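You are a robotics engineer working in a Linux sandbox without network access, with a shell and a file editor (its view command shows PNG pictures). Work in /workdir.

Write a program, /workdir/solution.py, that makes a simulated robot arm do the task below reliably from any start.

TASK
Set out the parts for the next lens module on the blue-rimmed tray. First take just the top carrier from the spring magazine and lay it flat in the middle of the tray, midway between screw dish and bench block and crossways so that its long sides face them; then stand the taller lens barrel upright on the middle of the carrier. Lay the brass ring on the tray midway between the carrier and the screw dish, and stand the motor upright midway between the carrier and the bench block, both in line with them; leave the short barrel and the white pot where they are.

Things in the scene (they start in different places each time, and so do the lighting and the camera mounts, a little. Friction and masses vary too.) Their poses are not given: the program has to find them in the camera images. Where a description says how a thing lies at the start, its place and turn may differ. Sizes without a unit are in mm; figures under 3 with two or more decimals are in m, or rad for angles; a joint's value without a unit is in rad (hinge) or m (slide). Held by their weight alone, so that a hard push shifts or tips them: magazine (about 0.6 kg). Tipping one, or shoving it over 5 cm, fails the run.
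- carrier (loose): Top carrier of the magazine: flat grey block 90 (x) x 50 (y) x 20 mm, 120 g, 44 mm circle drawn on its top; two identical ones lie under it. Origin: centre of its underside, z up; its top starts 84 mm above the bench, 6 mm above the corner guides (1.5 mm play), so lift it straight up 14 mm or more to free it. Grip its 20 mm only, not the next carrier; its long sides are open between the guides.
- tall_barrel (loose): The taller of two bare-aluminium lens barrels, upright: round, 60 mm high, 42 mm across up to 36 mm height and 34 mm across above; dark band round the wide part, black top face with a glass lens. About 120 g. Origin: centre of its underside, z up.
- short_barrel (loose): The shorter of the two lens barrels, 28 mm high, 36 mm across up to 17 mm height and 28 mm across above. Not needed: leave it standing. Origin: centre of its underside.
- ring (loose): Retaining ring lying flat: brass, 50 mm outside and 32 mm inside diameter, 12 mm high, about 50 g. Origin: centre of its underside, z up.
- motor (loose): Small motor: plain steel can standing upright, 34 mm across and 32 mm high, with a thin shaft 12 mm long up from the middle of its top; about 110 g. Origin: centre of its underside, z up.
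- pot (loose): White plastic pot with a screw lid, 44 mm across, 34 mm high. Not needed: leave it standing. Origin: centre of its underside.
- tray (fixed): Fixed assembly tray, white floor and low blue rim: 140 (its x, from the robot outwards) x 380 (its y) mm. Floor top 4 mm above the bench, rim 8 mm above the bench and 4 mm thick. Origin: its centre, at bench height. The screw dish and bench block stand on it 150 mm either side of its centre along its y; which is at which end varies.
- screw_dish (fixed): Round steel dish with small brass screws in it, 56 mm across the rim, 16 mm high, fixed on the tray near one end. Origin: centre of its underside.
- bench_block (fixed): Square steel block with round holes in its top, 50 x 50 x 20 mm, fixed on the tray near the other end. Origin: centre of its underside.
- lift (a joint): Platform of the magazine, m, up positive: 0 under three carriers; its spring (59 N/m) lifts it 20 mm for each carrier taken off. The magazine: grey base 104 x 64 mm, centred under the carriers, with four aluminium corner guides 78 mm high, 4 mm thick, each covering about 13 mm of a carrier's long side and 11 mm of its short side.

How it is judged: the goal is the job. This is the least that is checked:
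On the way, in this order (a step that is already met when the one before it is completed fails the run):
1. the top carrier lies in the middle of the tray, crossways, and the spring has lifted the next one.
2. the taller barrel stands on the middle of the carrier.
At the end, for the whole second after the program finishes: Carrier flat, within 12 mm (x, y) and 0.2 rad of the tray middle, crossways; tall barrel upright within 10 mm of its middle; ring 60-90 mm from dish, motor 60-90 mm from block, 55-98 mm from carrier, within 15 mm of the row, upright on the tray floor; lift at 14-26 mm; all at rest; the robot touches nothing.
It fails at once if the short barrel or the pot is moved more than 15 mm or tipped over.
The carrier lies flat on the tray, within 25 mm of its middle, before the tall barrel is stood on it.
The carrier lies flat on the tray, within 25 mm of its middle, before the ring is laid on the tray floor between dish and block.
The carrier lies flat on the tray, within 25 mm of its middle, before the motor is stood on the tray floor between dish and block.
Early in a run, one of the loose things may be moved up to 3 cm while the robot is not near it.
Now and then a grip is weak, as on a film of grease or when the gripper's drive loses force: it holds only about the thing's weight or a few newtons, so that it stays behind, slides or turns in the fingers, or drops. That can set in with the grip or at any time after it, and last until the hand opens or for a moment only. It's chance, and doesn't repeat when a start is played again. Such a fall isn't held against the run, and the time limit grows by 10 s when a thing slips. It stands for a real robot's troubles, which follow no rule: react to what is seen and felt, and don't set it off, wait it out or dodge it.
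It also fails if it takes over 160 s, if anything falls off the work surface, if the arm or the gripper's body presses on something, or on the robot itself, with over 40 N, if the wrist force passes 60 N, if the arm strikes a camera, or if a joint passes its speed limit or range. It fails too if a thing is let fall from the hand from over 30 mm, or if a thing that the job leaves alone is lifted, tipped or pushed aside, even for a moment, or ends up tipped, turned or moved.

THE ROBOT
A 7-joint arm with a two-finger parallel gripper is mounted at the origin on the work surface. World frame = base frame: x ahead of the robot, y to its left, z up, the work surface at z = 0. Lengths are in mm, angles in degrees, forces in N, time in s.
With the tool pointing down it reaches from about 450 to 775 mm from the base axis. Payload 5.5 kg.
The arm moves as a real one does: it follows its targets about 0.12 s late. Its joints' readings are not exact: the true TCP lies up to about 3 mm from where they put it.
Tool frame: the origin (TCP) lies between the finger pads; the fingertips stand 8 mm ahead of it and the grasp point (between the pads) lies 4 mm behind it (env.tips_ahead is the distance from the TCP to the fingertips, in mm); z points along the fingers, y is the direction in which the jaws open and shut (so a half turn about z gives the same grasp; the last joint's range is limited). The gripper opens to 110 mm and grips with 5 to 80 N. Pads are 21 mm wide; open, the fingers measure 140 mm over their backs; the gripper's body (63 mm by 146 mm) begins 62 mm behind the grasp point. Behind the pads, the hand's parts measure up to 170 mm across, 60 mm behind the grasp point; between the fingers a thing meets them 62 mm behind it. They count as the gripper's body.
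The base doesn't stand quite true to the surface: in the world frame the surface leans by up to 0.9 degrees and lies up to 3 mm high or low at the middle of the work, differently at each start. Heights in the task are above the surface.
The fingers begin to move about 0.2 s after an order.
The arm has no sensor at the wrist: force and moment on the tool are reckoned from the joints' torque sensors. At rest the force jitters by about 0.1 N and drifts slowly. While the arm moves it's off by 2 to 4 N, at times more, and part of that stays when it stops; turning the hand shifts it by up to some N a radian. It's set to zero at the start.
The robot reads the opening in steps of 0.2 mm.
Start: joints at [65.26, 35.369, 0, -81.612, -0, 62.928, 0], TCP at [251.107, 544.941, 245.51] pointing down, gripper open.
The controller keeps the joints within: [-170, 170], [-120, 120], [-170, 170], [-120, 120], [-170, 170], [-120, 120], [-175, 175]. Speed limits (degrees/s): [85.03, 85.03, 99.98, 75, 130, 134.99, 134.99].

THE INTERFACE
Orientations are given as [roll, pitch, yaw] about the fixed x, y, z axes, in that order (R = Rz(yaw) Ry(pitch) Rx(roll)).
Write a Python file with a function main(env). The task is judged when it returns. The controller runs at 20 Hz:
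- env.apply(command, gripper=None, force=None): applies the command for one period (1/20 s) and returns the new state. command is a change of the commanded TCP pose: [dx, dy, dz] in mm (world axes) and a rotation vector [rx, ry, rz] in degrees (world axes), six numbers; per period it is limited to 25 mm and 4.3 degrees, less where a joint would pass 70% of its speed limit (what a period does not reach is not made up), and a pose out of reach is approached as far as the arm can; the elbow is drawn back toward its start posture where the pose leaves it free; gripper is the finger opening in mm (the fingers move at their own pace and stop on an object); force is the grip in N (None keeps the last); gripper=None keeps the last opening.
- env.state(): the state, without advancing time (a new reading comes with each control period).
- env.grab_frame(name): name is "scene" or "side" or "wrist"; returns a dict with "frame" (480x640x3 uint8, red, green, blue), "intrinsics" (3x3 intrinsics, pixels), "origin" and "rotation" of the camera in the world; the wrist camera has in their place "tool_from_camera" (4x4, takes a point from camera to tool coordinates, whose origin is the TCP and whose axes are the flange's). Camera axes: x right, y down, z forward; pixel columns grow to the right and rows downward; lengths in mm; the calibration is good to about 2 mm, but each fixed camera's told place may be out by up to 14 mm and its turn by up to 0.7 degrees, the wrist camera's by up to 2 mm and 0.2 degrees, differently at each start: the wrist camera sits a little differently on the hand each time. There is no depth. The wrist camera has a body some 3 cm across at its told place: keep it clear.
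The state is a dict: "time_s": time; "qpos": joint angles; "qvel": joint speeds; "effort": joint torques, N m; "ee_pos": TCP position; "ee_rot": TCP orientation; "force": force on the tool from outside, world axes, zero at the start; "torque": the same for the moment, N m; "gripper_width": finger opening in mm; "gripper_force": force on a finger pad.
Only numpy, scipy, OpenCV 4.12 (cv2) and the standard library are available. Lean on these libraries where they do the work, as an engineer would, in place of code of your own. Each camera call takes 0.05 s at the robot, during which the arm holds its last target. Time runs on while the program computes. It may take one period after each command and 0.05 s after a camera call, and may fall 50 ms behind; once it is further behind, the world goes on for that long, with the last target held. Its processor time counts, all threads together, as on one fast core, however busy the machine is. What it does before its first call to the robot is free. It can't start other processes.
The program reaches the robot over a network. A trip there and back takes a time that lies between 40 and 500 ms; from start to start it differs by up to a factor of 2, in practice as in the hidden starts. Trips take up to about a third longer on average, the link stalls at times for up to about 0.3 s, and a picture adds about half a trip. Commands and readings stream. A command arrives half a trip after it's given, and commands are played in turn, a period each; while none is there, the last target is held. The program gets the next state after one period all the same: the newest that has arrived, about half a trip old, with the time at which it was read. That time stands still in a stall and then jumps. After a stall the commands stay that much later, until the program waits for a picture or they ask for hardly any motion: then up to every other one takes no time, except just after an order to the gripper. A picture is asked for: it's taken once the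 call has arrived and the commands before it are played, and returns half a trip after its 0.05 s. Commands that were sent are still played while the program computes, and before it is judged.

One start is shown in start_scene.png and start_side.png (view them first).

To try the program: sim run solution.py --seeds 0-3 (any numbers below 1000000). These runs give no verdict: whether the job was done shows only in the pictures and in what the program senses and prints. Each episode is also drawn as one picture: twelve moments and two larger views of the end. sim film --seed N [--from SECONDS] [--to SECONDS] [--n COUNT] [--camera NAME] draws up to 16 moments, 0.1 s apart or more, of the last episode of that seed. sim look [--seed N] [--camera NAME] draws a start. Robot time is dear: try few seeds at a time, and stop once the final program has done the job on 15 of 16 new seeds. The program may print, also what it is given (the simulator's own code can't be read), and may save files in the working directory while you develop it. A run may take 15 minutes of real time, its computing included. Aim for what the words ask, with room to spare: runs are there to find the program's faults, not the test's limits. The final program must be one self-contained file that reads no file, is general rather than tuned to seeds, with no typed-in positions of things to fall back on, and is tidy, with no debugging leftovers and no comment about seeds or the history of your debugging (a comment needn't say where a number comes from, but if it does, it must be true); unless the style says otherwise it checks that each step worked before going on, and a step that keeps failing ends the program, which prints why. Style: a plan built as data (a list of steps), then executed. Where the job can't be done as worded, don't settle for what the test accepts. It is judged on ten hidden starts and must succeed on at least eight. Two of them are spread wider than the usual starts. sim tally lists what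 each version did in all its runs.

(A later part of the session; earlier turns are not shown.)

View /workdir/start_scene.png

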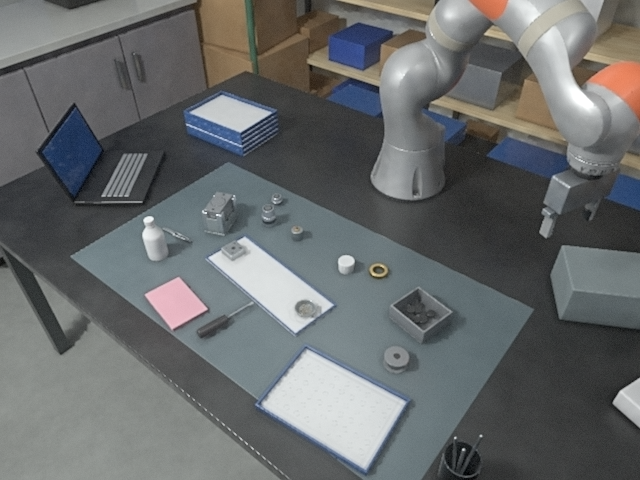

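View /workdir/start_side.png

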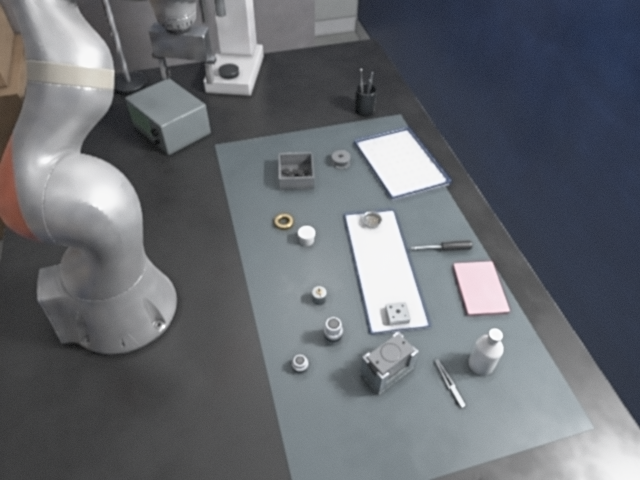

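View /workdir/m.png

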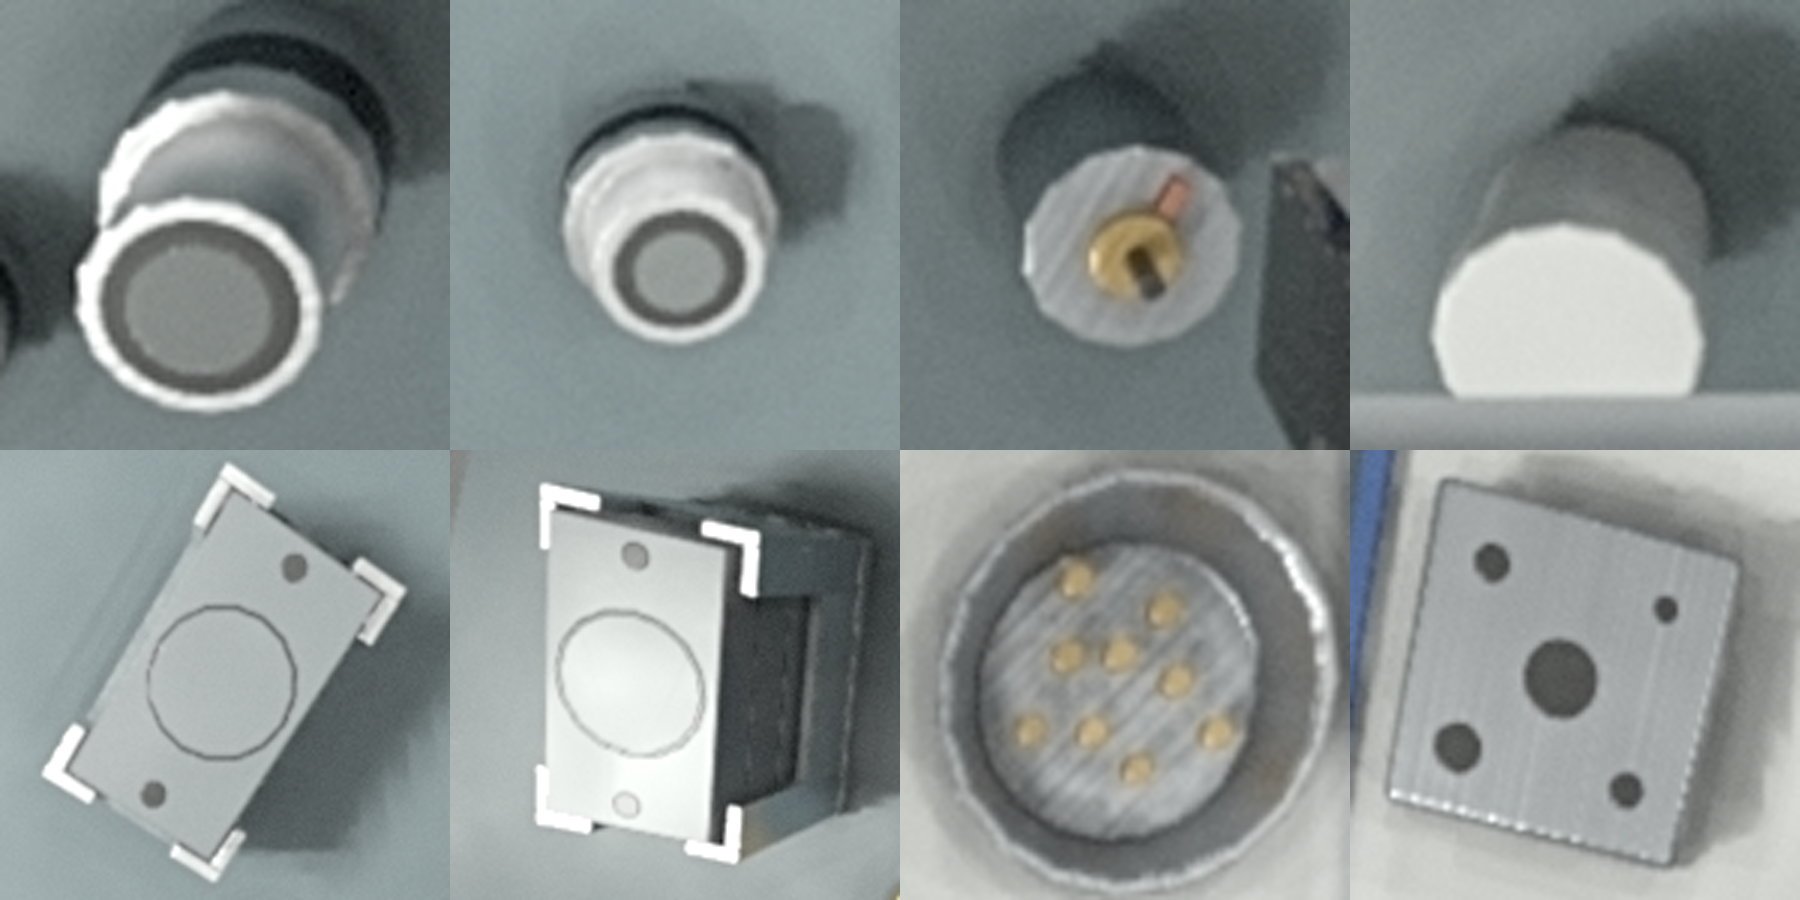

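```bash
cd /workdir; cat > p1.py <<'E'
"""Set out the parts for a lens module on the assembly tray.

Everything is found with the wrist camera, by fitting edge models of the things to several
pictures at once. The job is the list PLAN; every step is checked and, if need be, repeated.
Lengths are in mm, angles in degrees, forces in N.
"""
from dataclasses import dataclass, field

import cv2
import numpy as np
from scipy import ndimage, optimize
from scipy.spatial.transform import Rotation

cv2.setNumThreads(1)


class Failure(Exception):
    """A step did not work; the text says why."""


# ---------------------------------------------------------------- geometry and models

def unit(angle):
    return np.array([np.cos(np.radians(angle)), np.sin(np.radians(angle))])


def bearing(vector):
    return np.degrees(np.arctan2(vector[1], vector[0]))


def wrap(angle, period=360):
    return (angle + period / 2) % period - period / 2


def turn(yaw):
    c, s = unit(yaw)
    return np.array([[c, -s, 0], [s, c, 0], [0, 0, 1]])


def circle(radius, z, count=32, x=0.0):
    """Edge samples of a level circle, as an array [sample, (point, point further on), xyz]."""
    a = np.linspace(0, 2 * np.pi, count, endpoint=False)[:, None] + [0, 0.01]
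    return np.stack([x + radius * np.cos(a), radius * np.sin(a), np.full_like(a, z)], -1)


def outline(corners, spacing):
    """Edge samples along a chain of straight edges."""
    samples = []
    for a, b in zip(np.array(corners[:-1], float), np.array(corners[1:], float)):
        count = max(round(np.linalg.norm(b - a) / spacing), 2)
        share = (np.arange(count)[:, None] + [0.5, 0.51]) / count
        samples.append(a + share[..., None] * (b - a))
    return np.concatenate(samples)


def rectangle(length, width, z, spacing=6):
    x, y = length / 2, width / 2
    return outline([(x, y, z), (-x, y, z), (-x, -y, z), (x, -y, z), (x, y, z)], spacing)


@dataclass(frozen=True)
class Model:
    edges: np.ndarray       # origin at the centre of the underside
    top: float              # height of the top face
    rims: tuple = ()        # radii of the circles on the top face
    radius: float = 0.0     # largest radius
    height: float = 0.0     # overall height
    brass: float = 0.0      # radius at which the top is brass, if it is anywhere
    round: bool = True


def turned_part(top, rims, radius, height, extra=(), brass=0.0):
    edges = np.concatenate([circle(r, top) for r in rims] + list(extra))
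    return Model(edges, top, rims, radius, height, brass)


MODELS = {
    "carrier": Model(np.concatenate([rectangle(90, 50, 20), circle(22, 20, 48),
                                     circle(3.5, 20, 10, 36), circle(3.5, 20, 10, -36)]),
                     20, (22,), 52, 20, round=False),
    "ring": turned_part(12, (25, 16), 25, 12, brass=20.5),
    "motor": turned_part(32, (17,), 17, 44, [circle(7, 33, 16)], brass=5),
    "tall_barrel": turned_part(60, (17, 14), 21, 60, [circle(21, 36, 16)]),
    "short_barrel": turned_part(28, (14, 11), 18, 28, [circle(18, 17, 16)]),
    "pot": turned_part(34, (22,), 22, 34),
}
TRAY = Model(np.concatenate([rectangle(140, 380, 8, 12), rectangle(132, 372, 8, 12)]), 8, round=False)
DISH = Model(circle(28, 16), 16)
BLOCK = Model(rectangle(50, 50, 20), 20, round=False)
TRAY_FLOOR, TRAY_RIM, FIXTURE_OFFSET = 4, 8, 150
MAGAZINE_TOP = 84


# ---------------------------------------------------------------- pictures

class View:
    """A wrist picture, redrawn as if the camera had looked straight down."""

    FOCAL = 380.0
    HAND = [np.array(p) for p in (
        [(0, 372), (640, 372), (640, 480), (0, 480)],
        [(108, 281), (166, 281), (172, 338), (135, 380), (0, 380), (0, 370)],
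        [(408, 281), (458, 281), (540, 380), (425, 380), (404, 338)])]

    def __init__(self, frame, intrinsics, camera, hidden=HAND):
        self.origin = camera[:3, 3]
        rays = camera[:3, :3] @ np.linalg.inv(intrinsics)
        level = np.diag([self.FOCAL, self.FOCAL, -1.0]) @ rays
        corners = cv2.perspectiveTransform(np.float32([[(0, 0), (640, 0), (640, 390), (0, 390)]]), level)[0]
        self.centre = -corners.min(0)
        warp = np.array([[1, 0, self.centre[0]], [0, 1, self.centre[1]], [0, 0, 1]]) @ level
        size = tuple(int(n) for n in np.ptp(corners, axis=0))
        clear = np.full(frame.shape[:2], 255, np.uint8)
        for polygon in hidden:
            cv2.fillPoly(clear, [polygon], 0)
        clear = cv2.erode(cv2.warpPerspective(clear, warp, size), np.ones((5, 5), np.uint8), borderValue=0)
        self.clear = np.float32(clear == 255)
        self.colour = cv2.warpPerspective(np.float32(frame), warp, size, borderMode=cv2.BORDER_REPLICATE)
        self.edges = self.edge_field(self.colour) * self.clear[..., None]

    @staticmethod
    def edge_field(colour):
        """Per pixel (cos 2a, sin 2a) of the edge normal, of length 1 on the crest of a clear edge."""
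        gx = cv2.Scharr(colour, -1, 1, 0, scale=1 / 32)
        gy = cv2.Scharr(colour, -1, 0, 1, scale=1 / 32)
        mean = np.full((1, 3), 1 / 3)
        xx, yy, xy = (cv2.GaussianBlur(cv2.transform(p, mean), (0, 0), 0.8) for p in (gx * gx, gy * gy, gx * gy))
        power = xx + yy + 6
        scale = np.sqrt(power * cv2.dilate(power, np.ones((3, 3), np.uint8)))
        return np.dstack([(xx - yy) / scale, 2 * xy / scale])

    def project(self, points):
        offset = points - self.origin
        return np.float32(offset[..., :2] * (-self.FOCAL / offset[..., 2:]) + self.centre)

    def on_plane(self, pixel, z):
        return self.origin[:2] + (pixel - self.centre) * (self.origin[2] - z) / self.FOCAL

    def sample(self, image, points):
        """Values of one of this view's images at a 2-D array of world points."""
        return cv2.remap(image, self.project(points), None, cv2.INTER_LINEAR)

    def match(self, edges):
        """For edges [pose, sample, 2, xyz]: how well each pose fits (up to 1), and the share in sight."""
        ends = self.project(edges[:, :, 1]) 
        pixels = self.project(edges[:, :, 0])
        along = ends - pixels
        angle = 2 * np.arctan2(along[..., 1], along[..., 0])
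        found = cv2.remap(self.edges, pixels, None, cv2.INTER_LINEAR)
        seen = cv2.remap(self.clear, pixels, None, cv2.INTER_LINEAR).mean(1)
        fit = -(found[..., 0] * np.cos(angle) + found[..., 1] * np.sin(angle)).mean(1)
        return fit / np.maximum(seen, 0.7), seen

    def circle_centres(self, rims, z, count):
        """The likeliest places (x, y) of concentric circles of the given radii at height z."""
        scale = self.FOCAL / (self.origin[2] - z)
        half = int(max(rims) * scale) + 3
        v, u = np.mgrid[-half:half + 1, -half:half + 1]
        weight = sum(np.exp(-0.5 * (np.hypot(u, v) - r * scale) ** 2) / r for r in rims)
        angle = 2 * np.arctan2(v, u)
        votes = sum(cv2.filter2D(self.edges[..., i], -1, np.float32(weight * wave(angle) / weight.sum()),
                                 borderType=cv2.BORDER_CONSTANT) for i, wave in enumerate((np.cos, np.sin)))
        rows, cols = np.nonzero((votes == cv2.dilate(votes, np.ones((15, 15), np.uint8))) & (votes > 0.18))
        best = np.argsort(-votes[rows, cols])[:count]
        return [self.on_plane(np.array([cols[i], rows[i]]), z) for i in best]


# ---------------------------------------------------------------- finding things

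@dataclass
class Sighting:
    pos: np.ndarray
    yaw: float = 0.0
    score: float = 0.0


def posed(model, poses):
    """The model's edges at each of the poses (x, y, z, yaw)."""
    poses = np.atleast_2d(poses)
    c, s = unit(poses[:, 3])[..., None, None]
    x, y, z = np.moveaxis(model.edges, -1, 0)
    return np.stack([c * x - s * y, s * x + c * y, z + 0 * c], -1) + poses[:, None, None, :3]


def scores(views, model, poses):
    """Mean fit of each pose in the three views that suit it best."""
    edges = posed(model, poses)
    fits = np.sort([view.match(edges)[0] for view in views], axis=0)
    return fits[-3:].mean(0)


def facing(views, model, pose, share=0.5):
    edges = posed(model, pose)
    return [view for view in views if view.match(edges)[1][0] > share]


def refine(views, model, pose):
    """The best fit near a pose (x, y, z, yaw)."""
    free = 3 if model.round else 4
    pose = np.array(pose, float)

    def cost(values):
        return -scores(views, model, np.r_[values, pose[free:]])[0]

    simplex = pose[:free] + np.vstack([np.zeros(free), np.diag([0.8, 0.8, 2.0, 0.8][:free])])
    best = optimize.minimize(cost, pose[:free], method="Nelder-Mead",
                             options=dict(initial_simplex=simplex, xatol=0.1, fatol=1e-3, maxfev=150))
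    pose[:free] = best.x
    return Sighting(pose[:3], pose[3], -best.fun)


def brassiness(views, model, pos):
    """How yellow the top is where it should be brass: about 0 for grey, over 0.25 for brass."""
    points = (circle(model.brass or model.rims[0] / 2, model.top, 16)[:, 0] + pos)[None]
    rgb = np.array([view.sample(view.colour, points)[0].mean(0) for view in views])
    return np.max((rgb[:, 0] - rgb[:, 2]) / (rgb[:, 0] + 1))


def candidates(views, name, base_z, near=None, reach=np.inf, slack=9):
    """Fits of a thing whose underside is within `slack` of the height base_z(xy), best first."""
    model = MODELS[name]
    lifts = np.arange(-slack, slack + 0.1, 1.5)
    starts = []
    for view in views:
        z = base_z(view.origin[:2] if near is None else near)
        for xy in view.circle_centres(model.rims, z + model.top, 8):
            if near is not None and np.linalg.norm(xy - near) > reach:
                continue
            pose = np.r_[xy, z, 0]
            seeing = facing(views, model, pose)
            if not seeing or (brassiness([view], model, pose[:3]) > 0.13) != bool(model.brass):
                continue
            if not model.round:
                poses = pose + np.outer(np.arange(0, 180, 2.0), [0, 0, 0, 1])
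                pose = poses[scores([view], model, poses).argmax()]
            ray = pose[:3] + [0, 0, model.top] - view.origin
            poses = pose + np.outer(lifts + base_z(xy) - z, np.r_[ray / ray[2], 0])
            fit = scores(seeing, model, poses) * min(len(seeing) / min(len(views), 2), 1)
            starts.append((fit.max(), poses[fit.argmax()], seeing))
    found = []
    for _, pose, seeing in sorted(starts, key=lambda start: -start[0]):
        if len(found) < 3 and all(np.linalg.norm(pose[:2] - f.pos[:2]) > 10 for f in found):
            found.append(refine(seeing, model, pose))
            found[-1].score *= min(len(seeing) / min(len(views), 2), 1)
    return sorted(found, key=lambda f: -f.score)


CELL = 4.0
GRID = np.stack(np.meshgrid(np.arange(100, 920, CELL), np.arange(-760, 760, CELL), indexing="ij"), -1)


def mosaics(views, z):
    """Each view's colours on GRID at height z, and where they are valid."""
    points = np.dstack([GRID, np.broadcast_to(z, GRID.shape[:2])])
    return (np.array([view.sample(view.colour, points) for view in views]),
            np.array([view.sample(view.clear, points) > 0.99 for view in views]))


def find_tray(views):
    """The tray, its yaw such that its y points from the bench block to the screw dish."""
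    rgb, valid = mosaics(views, TRAY_RIM)
    blue = np.clip((rgb[..., 2] - rgb[..., 1]) / (rgb[..., 2] + 20), 0, 0.2) * valid
    blue = cv2.GaussianBlur(np.float32(blue.sum(0) / np.maximum(valid.sum(0), 1)), (0, 0), 1)
    best = (0, None)
    for yaw in np.arange(-60, 60.1, 2):
        rim = np.int32(np.round(rectangle(136, 376, 0, CELL)[:, 0] @ turn(yaw).T / CELL)) + 52
        kernel = np.zeros((105, 105), np.float32)
        np.add.at(kernel, (rim[:, 0], rim[:, 1]), 1)
        _, peak, _, (col, row) = cv2.minMaxLoc(cv2.filter2D(blue, -1, kernel, borderType=cv2.BORDER_CONSTANT))
        if peak > best[0]:
            best = (peak, np.r_[GRID[row, col], 0, yaw])
    if best[1] is None:
        raise Failure("the tray is not in sight")
    seeing = facing(views, TRAY, best[1])
    if len(seeing) < 2:
        raise Failure("the tray is not in sight")
    steps = np.meshgrid([-3, -1.5, 0, 1.5, 3], [-3, -1.5, 0, 1.5, 3], [-6, -3, 0, 3, 6], [-1, -0.5, 0, 0.5, 1])
    poses = best[1] + np.stack(steps, -1).reshape(-1, 4)
    tray = refine(seeing, TRAY, poses[scores(seeing, TRAY, poses).argmax()])

    def fixture(model, side):
        pose = np.r_[tray.pos + turn(tray.yaw) @ [0, side * FIXTURE_OFFSET, TRAY_FLOOR], tray.yaw]
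        return refine(views, model, pose).score

    lead = fixture(DISH, 1) + fixture(BLOCK, -1) - fixture(DISH, -1) - fixture(BLOCK, 1)
    if tray.score < 0.25 or abs(lead) < 0.2:
        raise Failure("the tray with its dish and block could not be made out")
    tray.yaw += 180 * (lead < 0)
    tray.lead = lead
    return tray
E
cat > t1.py <<'E'
from p1 import *
import pickle,glob,time
np.set_printoptions(precision=1,suppress=True)
def load(fn):
    V=[]
    for n,f,s in pickle.load(open(fn,'rb'))[2:]:
        T=np.eye(4);T[:3,:3]=Rotation.from_euler('xyz',s['ee_rot'],degrees=True).as_matrix();T[:3,3]=s['ee_pos']
        V.append(View(f['frame'],f['intrinsics'],T@f['tool_from_camera']))
    return V
if __name__=='__main__':
  for fn in sorted(glob.glob('data/*.pk')):
    t=time.time();V=load(fn);t1=time.time();tr=find_tray(V);t2=time.time();print(fn,tr,tr.lead)
    for n in MODELS:
        c=candidates(V,n,lambda xy:(64 if n=='carrier' else 0))
        print('  %-12s'%n,' | '.join(f'{f.score:.2f} {f.pos} {f.yaw:.0f}' for f in c))
    print(t1-t,t2-t1,time.time()-t2)
E
python3 t1.py
```

```text
data/s1267646.pk Sighting(pos=array([614.1,  44.4,   2. ]), yaw=np.float64(175.0055492111441), score=np.float64(0.7687193751335144)) -0.5110535025596619
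  carrier      0.73 [ 591.2 -330.2   62.7] 170 | 0.25 [635.  345.   53.3] 168 | 0.24 [ 208.2 -561.6   67.5] 2
  ring         0.81 [466.1 -49.1   0.2] 0
  motor        0.66 [ 435.7 -245.2   -1.5] 0 | 0.29 [597.9 -99.2  -4.7] 0
  tall_barrel  0.77 [ 485.9 -237.7   -0.5] 0 | 0.52 [ 436.5 -246.7  -27.7] 0 | 0.36 [ 603.5 -102.2  -20.1] 0
  short_barrel 0.75 [428.  137.    2.9] 0 | 0.59 [466.6 -46.9 -15.6] 0 | 0.41 [ 479.3 -242.    -0.1] 0
  pot          0.83 [430.7 226.5   3.9] 0 | 0.63 [ 604.5 -106.7   -7.2] 0 | 0.62 [ 486.2 -237.7    7.4] 0
0.2639009952545166 0.3710765838623047 2.0905590057373047
data/s1286012.pk Sighting(pos=array([542.6, -21.8,  -3.7]), yaw=np.float64(0.9433220539351418), score=np.float64(0.7330595850944519)) 0.4912312924861908
  carrier      0.65 [423.  446.6  64.5] 2 | 0.20 [542.2 133.4  59.4] 11 | 0.20 [506.7 187.1  75.5] 13
  ring         0.78 [452.4 226.4  -2.7] 0
  motor        0.65 [426.4 -36.1  -3.5] 0 | 0.31 [532.2 136.4 -10.5] 0
  tall_barrel  0.78 [ 394.2 -132.5   -3.7] 0 | 0.52 [427.3 -35.9 -28.8] 0 | 0.52 [427.4 -36.  -28.7] 0
  short_barrel 0.77 [ 411.4 -218.8   -3.9] 0 | 0.61 [ 392.9 -130.6   25.8] 0 | 0.61 [451.7 224.5 -26.5] 0
  pot          0.81 [369.3 259.9  -3.3] 0 | 0.62 [543.  129.9  -8.7] 0 | 0.62 [455.7 231.5 -13. ] 0
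0.25353360176086426 0.3436129093170166 2.0047667026519775
data/s1292921.pk Sighting(pos=array([627.3, -41. ,  -1.8]), yaw=np.float64(-4.212157567964694), score=np.float64(0.7866042256355286)) 0.4993806779384613
  carrier      0.69 [583.  344.1  67.4] 167 | 0.21 [ 729.1 -287.    65.8] 112 | 0.18 [625.5  66.3  60.9] 2
  ring         0.51 [383.6 218.9  -0.6] 0 | 0.49 [370.  215.2 -35. ] 0
  motor        0.60 [494.6 183.2  -1.3] 0 | 0.29 [631.7 116.1  -9.9] 0
  tall_barrel  0.73 [499.7  73.1  -1. ] 0 | 0.48 [495.2 182.2 -28.8] 0 | 0.35 [634.2 110.7 -35.1] 0
  short_barrel 0.70 [ 436.  -122.1   -5.1] 0 | 0.42 [495.1 180.3   0.1] 0 | 0.38 [388.1 221.   -6.9] 0
  pot          0.81 [ 374.7 -253.6   -7.1] 0 | 0.61 [500.3  73.5   6.9] 0 | 0.59 [640.  110.9 -18.4] 0
0.1619265079498291 0.35036396980285645 1.9979503154754639
data/s1296573.pk Sighting(pos=array([ 665.1, -125. ,    1.8]), yaw=np.float64(-7.425788984167392), score=np.float64(0.6626009345054626)) 0.41840922832489014
  carrier      0.63 [589.7 291.7  68.1] 175 | 0.16 [666.7  -3.9  59.5] 170 | 0.16 [662.5  79.3  68.6] 136
  ring         0.79 [395.3 288.6   1.6] 0
  motor        0.63 [395.  288.1 -19.7] 0 | 0.57 [528.1 -36.9  -0.2] 0 | 0.28 [678.3  30.9  -0.3] 0
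  tall_barrel  0.71 [ 463.6 -107.9   -0.9] 0 | 0.53 [528.6 -37.2 -27.2] 0 | 0.30 [682.7  25.6 -14.1] 0
  short_barrel 0.71 [ 365.7 -247.3   -3.4] 0 | 0.57 [396.2 289.1 -10. ] 0 | 0.39 [ 458.9 -103.1    4.4] 0
  pot          0.77 [465.4  93.6   0.1] 0 | 0.60 [400.2 292.5  -9.6] 0 | 0.58 [ 464.3 -107.7    4.1] 0
0.17001819610595703 0.3444797992706299 1.9869256019592285
data/s1296884.pk Sighting(pos=array([627.6, -96.1,  -1.4]), yaw=np.float64(-2.6639232386067158), score=np.float64(0.7315431237220764)) 0.47925421595573425
  carrier      0.72 [525.1 301.7  69.7] 19 | 0.21 [341.8 235.1  35.2] 103 | 0.18 [645.4 282.6  61.3] 91
  ring         0.81 [420.8 347.2   4.9] 0
  motor        0.74 [439.8 -80.    4.7] 0 | 0.35 [625.7  60.1  -7.7] 0 | 0.30 [628.7  47.7  -3.8] 0
  tall_barrel  0.50 [440.1 -80.3 -21.8] 0 | 0.41 [344.9 241.1  -8.7] 0 | 0.37 [632.5  51.3 -17.1] 0
  short_barrel 0.77 [ 463.7 -165.4    4.2] 0 | 0.59 [422.4 347.6 -16. ] 0 | 0.32 [629.5  54.8  -4.1] 0
  pot          0.84 [ 358.  -244.2    3.9] 0 | 0.65 [420.7 347.4  -7.5] 0 | 0.61 [631.6  57.1  -7.3] 0
0.15865492820739746 0.339019775390625 1.9951212406158447
data/s1300831.pk Sighting(pos=array([654.6, -24.2,  -2.3]), yaw=np.float64(7.4902360706914095), score=np.float64(0.7394833564758301)) 0.506317138671875
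  carrier      0.39 [ 512.4 -484.4   66.7] 174 | 0.21 [ 257.8 -545.5   82.8] 93 | 0.17 [622.1  72.7  69.4] 12
  ring         0.79 [ 483.5 -131.5   -0.5] 0
  motor        0.71 [328.6 306.6   2.2] 0 | 0.29 [636.2 116.6 -15.2] 0
  tall_barrel  0.73 [509.5  27.8   1.2] 0 | 0.59 [514.4  35.6 -10.8] 0 | 0.56 [329.6 307.  -24.8] 0
  short_barrel 0.65 [ 414.2 -128.5    0.4] 0 | 0.59 [ 486.  -131.   -17.1] 0 | 0.44 [511.6  18.2   0.1] 0
  pot          0.85 [435.1 -27.7   1.2] 0 | 0.62 [ 490.1 -127.   -10.7] 0 | 0.60 [509.2  27.6   6.8] 0
0.2154378890991211 0.3546609878540039 1.9664554595947266
data/s1306667.pk Sighting(pos=array([ 580.4, -106.8,    2.3]), yaw=np.float64(172.60531918157514), score=np.float64(0.755852222442627)) -0.5206402838230133
  carrier      0.71 [450.2 422.4  65.6] 35 | 0.24 [ 208.9 -563.5   73.4] 10 | 0.18 [591.1  -8.2  55.3] 83
  ring         0.81 [446.6  99.7   0.3] 0
  motor        0.65 [ 448.5 -108.8    1.2] 0 | 0.33 [ 561.1 -263.6   -8.9] 0
  tall_barrel  0.75 [ 365.6 -316.9    3.7] 0 | 0.51 [ 449.  -107.4  -24.9] 0 | 0.39 [ 564.  -253.   -18.6] 0
  short_barrel 0.78 [448.8 176.6   1.1] 0 | 0.56 [447.6  99.9 -20.2] 0 | 0.43 [ 448.9 -104.6    7.8] 0
  pot          0.81 [360.2 231.5   1. ] 0 | 0.64 [ 558.8 -256.8   -4.7] 0 | 0.58 [ 365.6 -317.2    8.5] 0
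0.16123676300048828 0.36525917053222656 2.120354652404785
data/s1325493.pk Sighting(pos=array([590.8, 133.7,  -2.9]), yaw=np.float64(184.45726947763615), score=np.float64(0.7038297653198242)) -0.4202697277069092
  carrier      0.64 [397.4 276.8  65.4] 2 | 0.23 [ 203.5 -560.9   67.3] 9 | 0.21 [ 749.8 -257.5   70.5] 22
  ring         0.76 [ 379.5 -215.9    0.2] 0
  motor        0.59 [ 461.3 -110.1    0.2] 0
  tall_barrel  0.69 [461.5 183.8   1. ] 0 | 0.50 [ 461.9 -109.   -26.2] 0 | 0.32 [608.2 -15.1 -26.7] 0
  short_barrel 0.64 [437.4 -10.7   0.3] 0 | 0.59 [ 379.9 -214.1  -24.1] 0 | 0.40 [456.1 187.3   1.5] 0
  pot          0.78 [397.5 125.5   0.7] 0 | 0.61 [ 385.7 -220.7  -10. ] 0 | 0.59 [607.3 -17.7 -12.9] 0
0.16537022590637207 0.3620576858520508 2.0212626457214355
```

```bash
cd /workdir; cat > t2.py <<'E'
from t1 import *
flip=np.diag([1.,-1,-1,1])
out=[]
for fn in sorted(glob.glob('data/*.pk')):
    r=pickle.load(open(fn,'rb'))[2:]
    img=np.median([f['frame'] for _,f,_ in r],0)
    f=r[0][1]; print([round(s['gripper_width'],1) for _,_,s in r][:4],end=' ')
    v=View(img,f['intrinsics'],flip@f['tool_from_camera'],[])
    def M(w,L=30,hw=10.5): return Model(np.concatenate([outline([(-hw,s*w/2,L-8),(-hw,s*w/2,-8),(hw,s*w/2,-8),(hw,s*w/2,L-8)],1.5) for s in(1,-1)]),0)
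    res=[]
    for w in (109,110,111,112):
        g=np.arange(-3,3.1,.5);P=np.stack(np.meshgrid(g,g,g,[0]),-1).reshape(-1,4)
        s=refine([v],M(w),P[scores([v],M(w),P).argmax()]);res.append(s);print(w,s.pos,'%.2f'%s.score,end=' | ')
    print()
    im=cv2.resize(np.uint8(v.colour),None,fx=2,fy=2)
    for p in v.project(M(110).edges[:,0]+res[1].pos): cv2.circle(im,tuple(np.int32(p*2+.5)),1,(255,0,0),-1)
    c=np.int32(v.project(np.array([0,0,0.]))*2); out.append(im[c[1]-230:c[1]+230,max(0,c[0]-130):c[0]+230].transpose(1,0,2) if 0 else im[c[1]-400:c[1]+400,c[0]-130:c[0]+190])
cv2.imwrite('m.png',np.hstack(out[:5])[...,::-1])
# clutter
O=[]
for fn in sorted(glob.glob('data/*.pk')):
    V=load(fn)
    rgb,valid=mosaics(V,0)
    teal=(rgb[...,1]+rgb[...,2]-2*rgb[...,0])/(rgb.sum(-1)+1)
    t=np.where(valid,teal,-1).max(0)
    O.append(np.uint8(np.clip(t/np.median(t[80:150,120:260])*200,0,255))[::-1,::-1])
cv2.imwrite('c.png',cv2.resize(np.vstack([np.hstack(O[i:i+2]) for i in range(0,8,2)]),None,fx=2,fy=2))
E
python3 t2.py
```

View /workdir/m.png

View /workdir/c.png

```text
[110.6, 110.6, 110.6, 110.6] 109 [-1.3 -1.3  2.9] 0.68 | 110 [-0.7 -1.4  1.7] 0.71 | 111 [-0.1 -1.5  0.5] 0.72 | 112 [ 0.6 -1.7 -0.7] 0.73 | 
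[110.6, 110.6, 110.6, 110.6] 109 [-1.5 -0.8  3.7] 0.67 | 110 [-0.9 -1.   2.4] 0.70 | 111 [-0.2 -1.1  1.2] 0.73 | 112 [ 0.4 -1.2  0. ] 0.74 | 
[110.6, 110.6, 110.6, 110.6] 109 [-2.9 -0.5  1.6] 0.69 | 110 [-2.2 -0.6  0.3] 0.71 | 111 [-1.6 -0.7 -0.9] 0.73 | 112 [-1.  -0.8 -2.2] 0.73 | 
[110.6, 110.6, 110.6, 110.6] 109 [ 0.1 -0.7  1.9] 0.69 | 110 [ 0.7 -0.8  0.6] 0.71 | 111 [ 1.4 -0.9 -0.7] 0.72 | 112 [ 2.  -1.  -1.8] 0.74 | 
[110.6, 110.6, 110.6, 110.6] 109 [-1.6 -0.2  4.1] 0.64 | 110 [-1.  -0.3  2.6] 0.64 | 111 [-0.2 -0.4  1.6] 0.65 | 112 [ 0.6 -0.6  0.3] 0.66 | 
[110.6, 110.6, 110.6, 110.6] 109 [-0.7 -2.1  3.3] 0.58 | 110 [-0.1 -2.2  1.9] 0.59 | 111 [ 0.5 -2.3  0.8] 0.60 | 112 [ 1.1 -2.5 -0.5] 0.61 | 
[110.6, 110.6, 110.6, 110.6] 109 [-1.9 -0.8  0.8] 0.58 | 110 [-1.1 -1.  -0.6] 0.60 | 111 [-0.3 -1.1 -1.8] 0.63 | 112 [ 0.4 -1.2 -3. ] 0.65 | 
[110.6, 110.6, 110.6, 110.6] 109 [-0.9 -1.6  2.9] 0.58 | 110 [-0.3 -1.7  1.7] 0.60 | 111 [ 0.4 -1.8  0.4] 0.62 | 112 [ 1.  -2.  -0.9] 0.64 |
```

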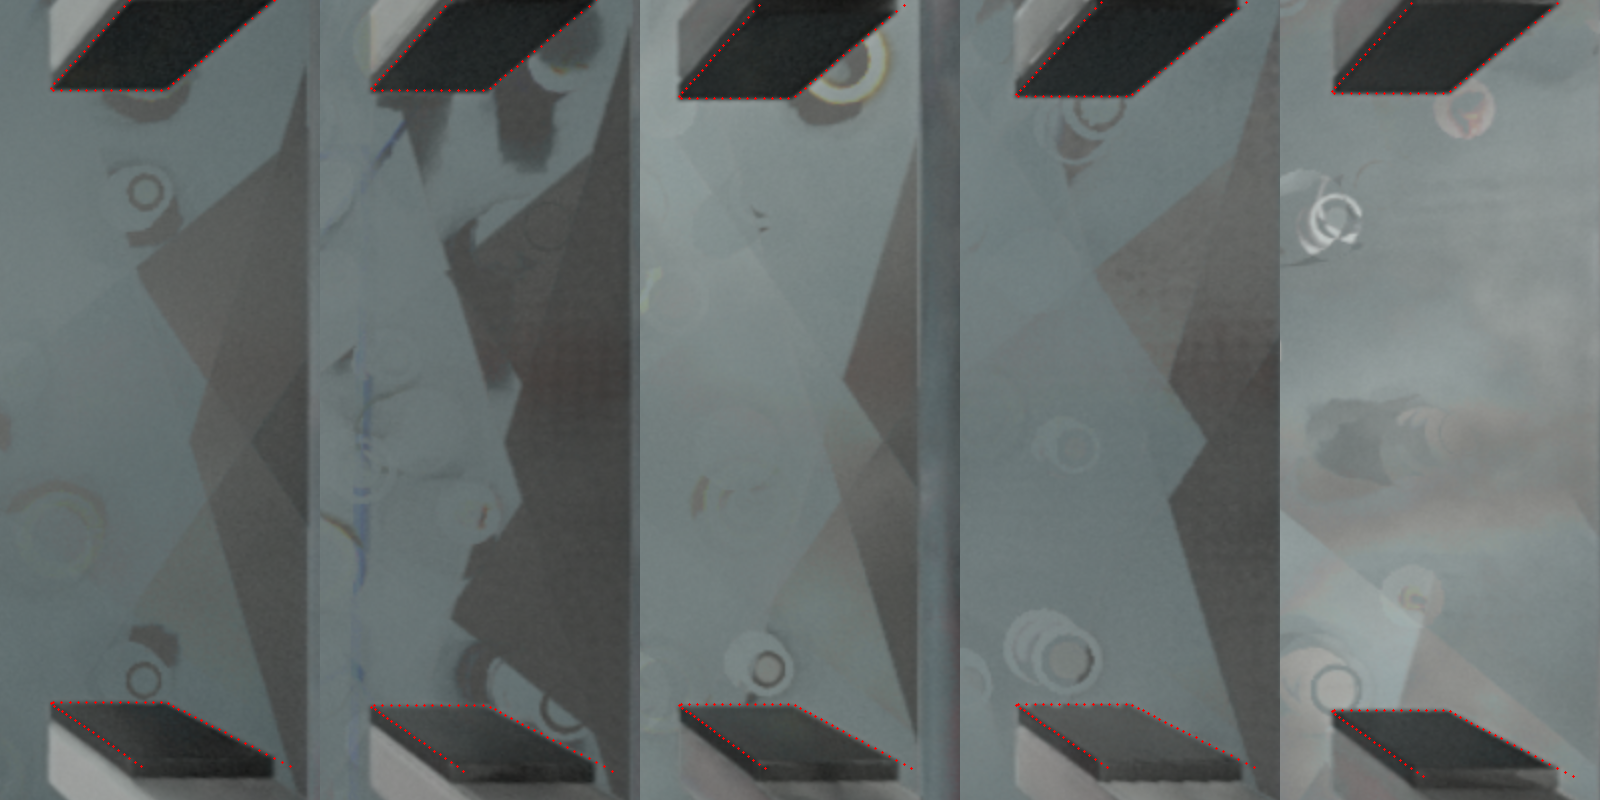

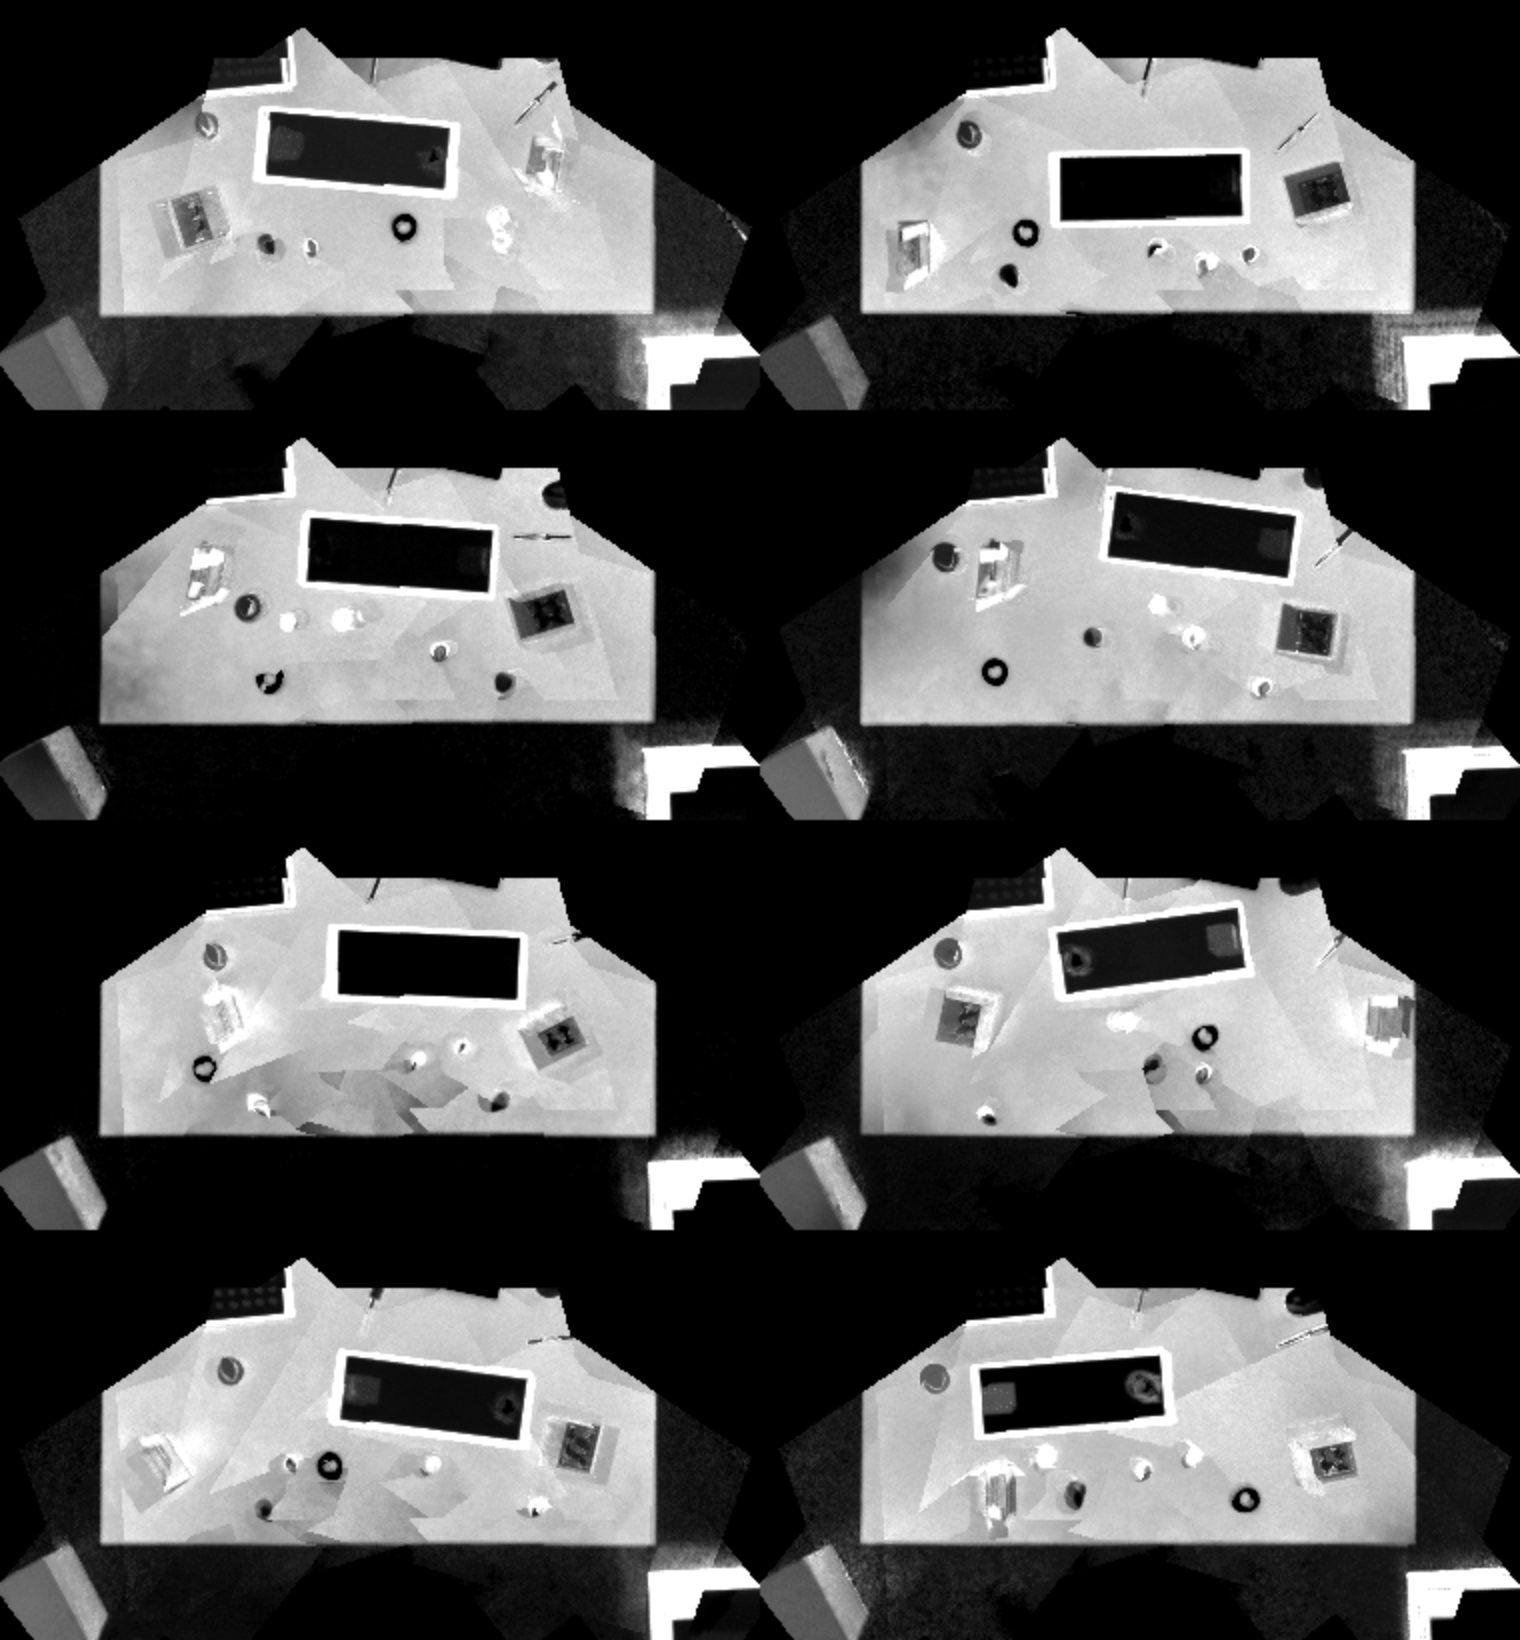

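```bash
cd /workdir; cat > t3.py <<'E'
from t1 import *
O=[]
def disc(d): 
    n=int(d/CELL)|1; return cv2.getStructuringElement(cv2.MORPH_ELLIPSE,(n,n))
for fn in sorted(glob.glob('data/*.pk')):
    V=load(fn)
    pts=np.dstack([GRID,np.full(GRID.shape[:2],20.)])
    busy=[];val=[]
    for v in V:
        e=cv2.blur(np.float32(np.linalg.norm(v.edges,axis=2)>0.6),(5,5))
        busy.append(cv2.dilate(v.sample(e,pts),disc(28))>0.15); val.append(cv2.erode(v.sample(v.clear,pts),disc(20))>.99)
    busy=np.array(busy);val=np.array(val)
    b=np.uint8((busy|~val).all(0)&val.any(0))
    b2=cv2.morphologyEx(cv2.morphologyEx(b,cv2.MORPH_CLOSE,disc(20)),cv2.MORPH_OPEN,disc(44))
    rgb,valid=mosaics(V,20); m=(rgb*valid[...,None]).sum(0)/np.maximum(valid.sum(0),1)[...,None]
    m[...,0]+=60*b; m[...,1]+=60*b2
    O.append(np.uint8(np.clip(m,0,255))[::-1,::-1,::-1])
cv2.imwrite('c.png',cv2.resize(np.vstack([np.hstack(O[i:i+2]) for i in range(0,8,2)]),None,fx=2,fy=2))
E
python3 t3.py
```

View /workdir/c.png

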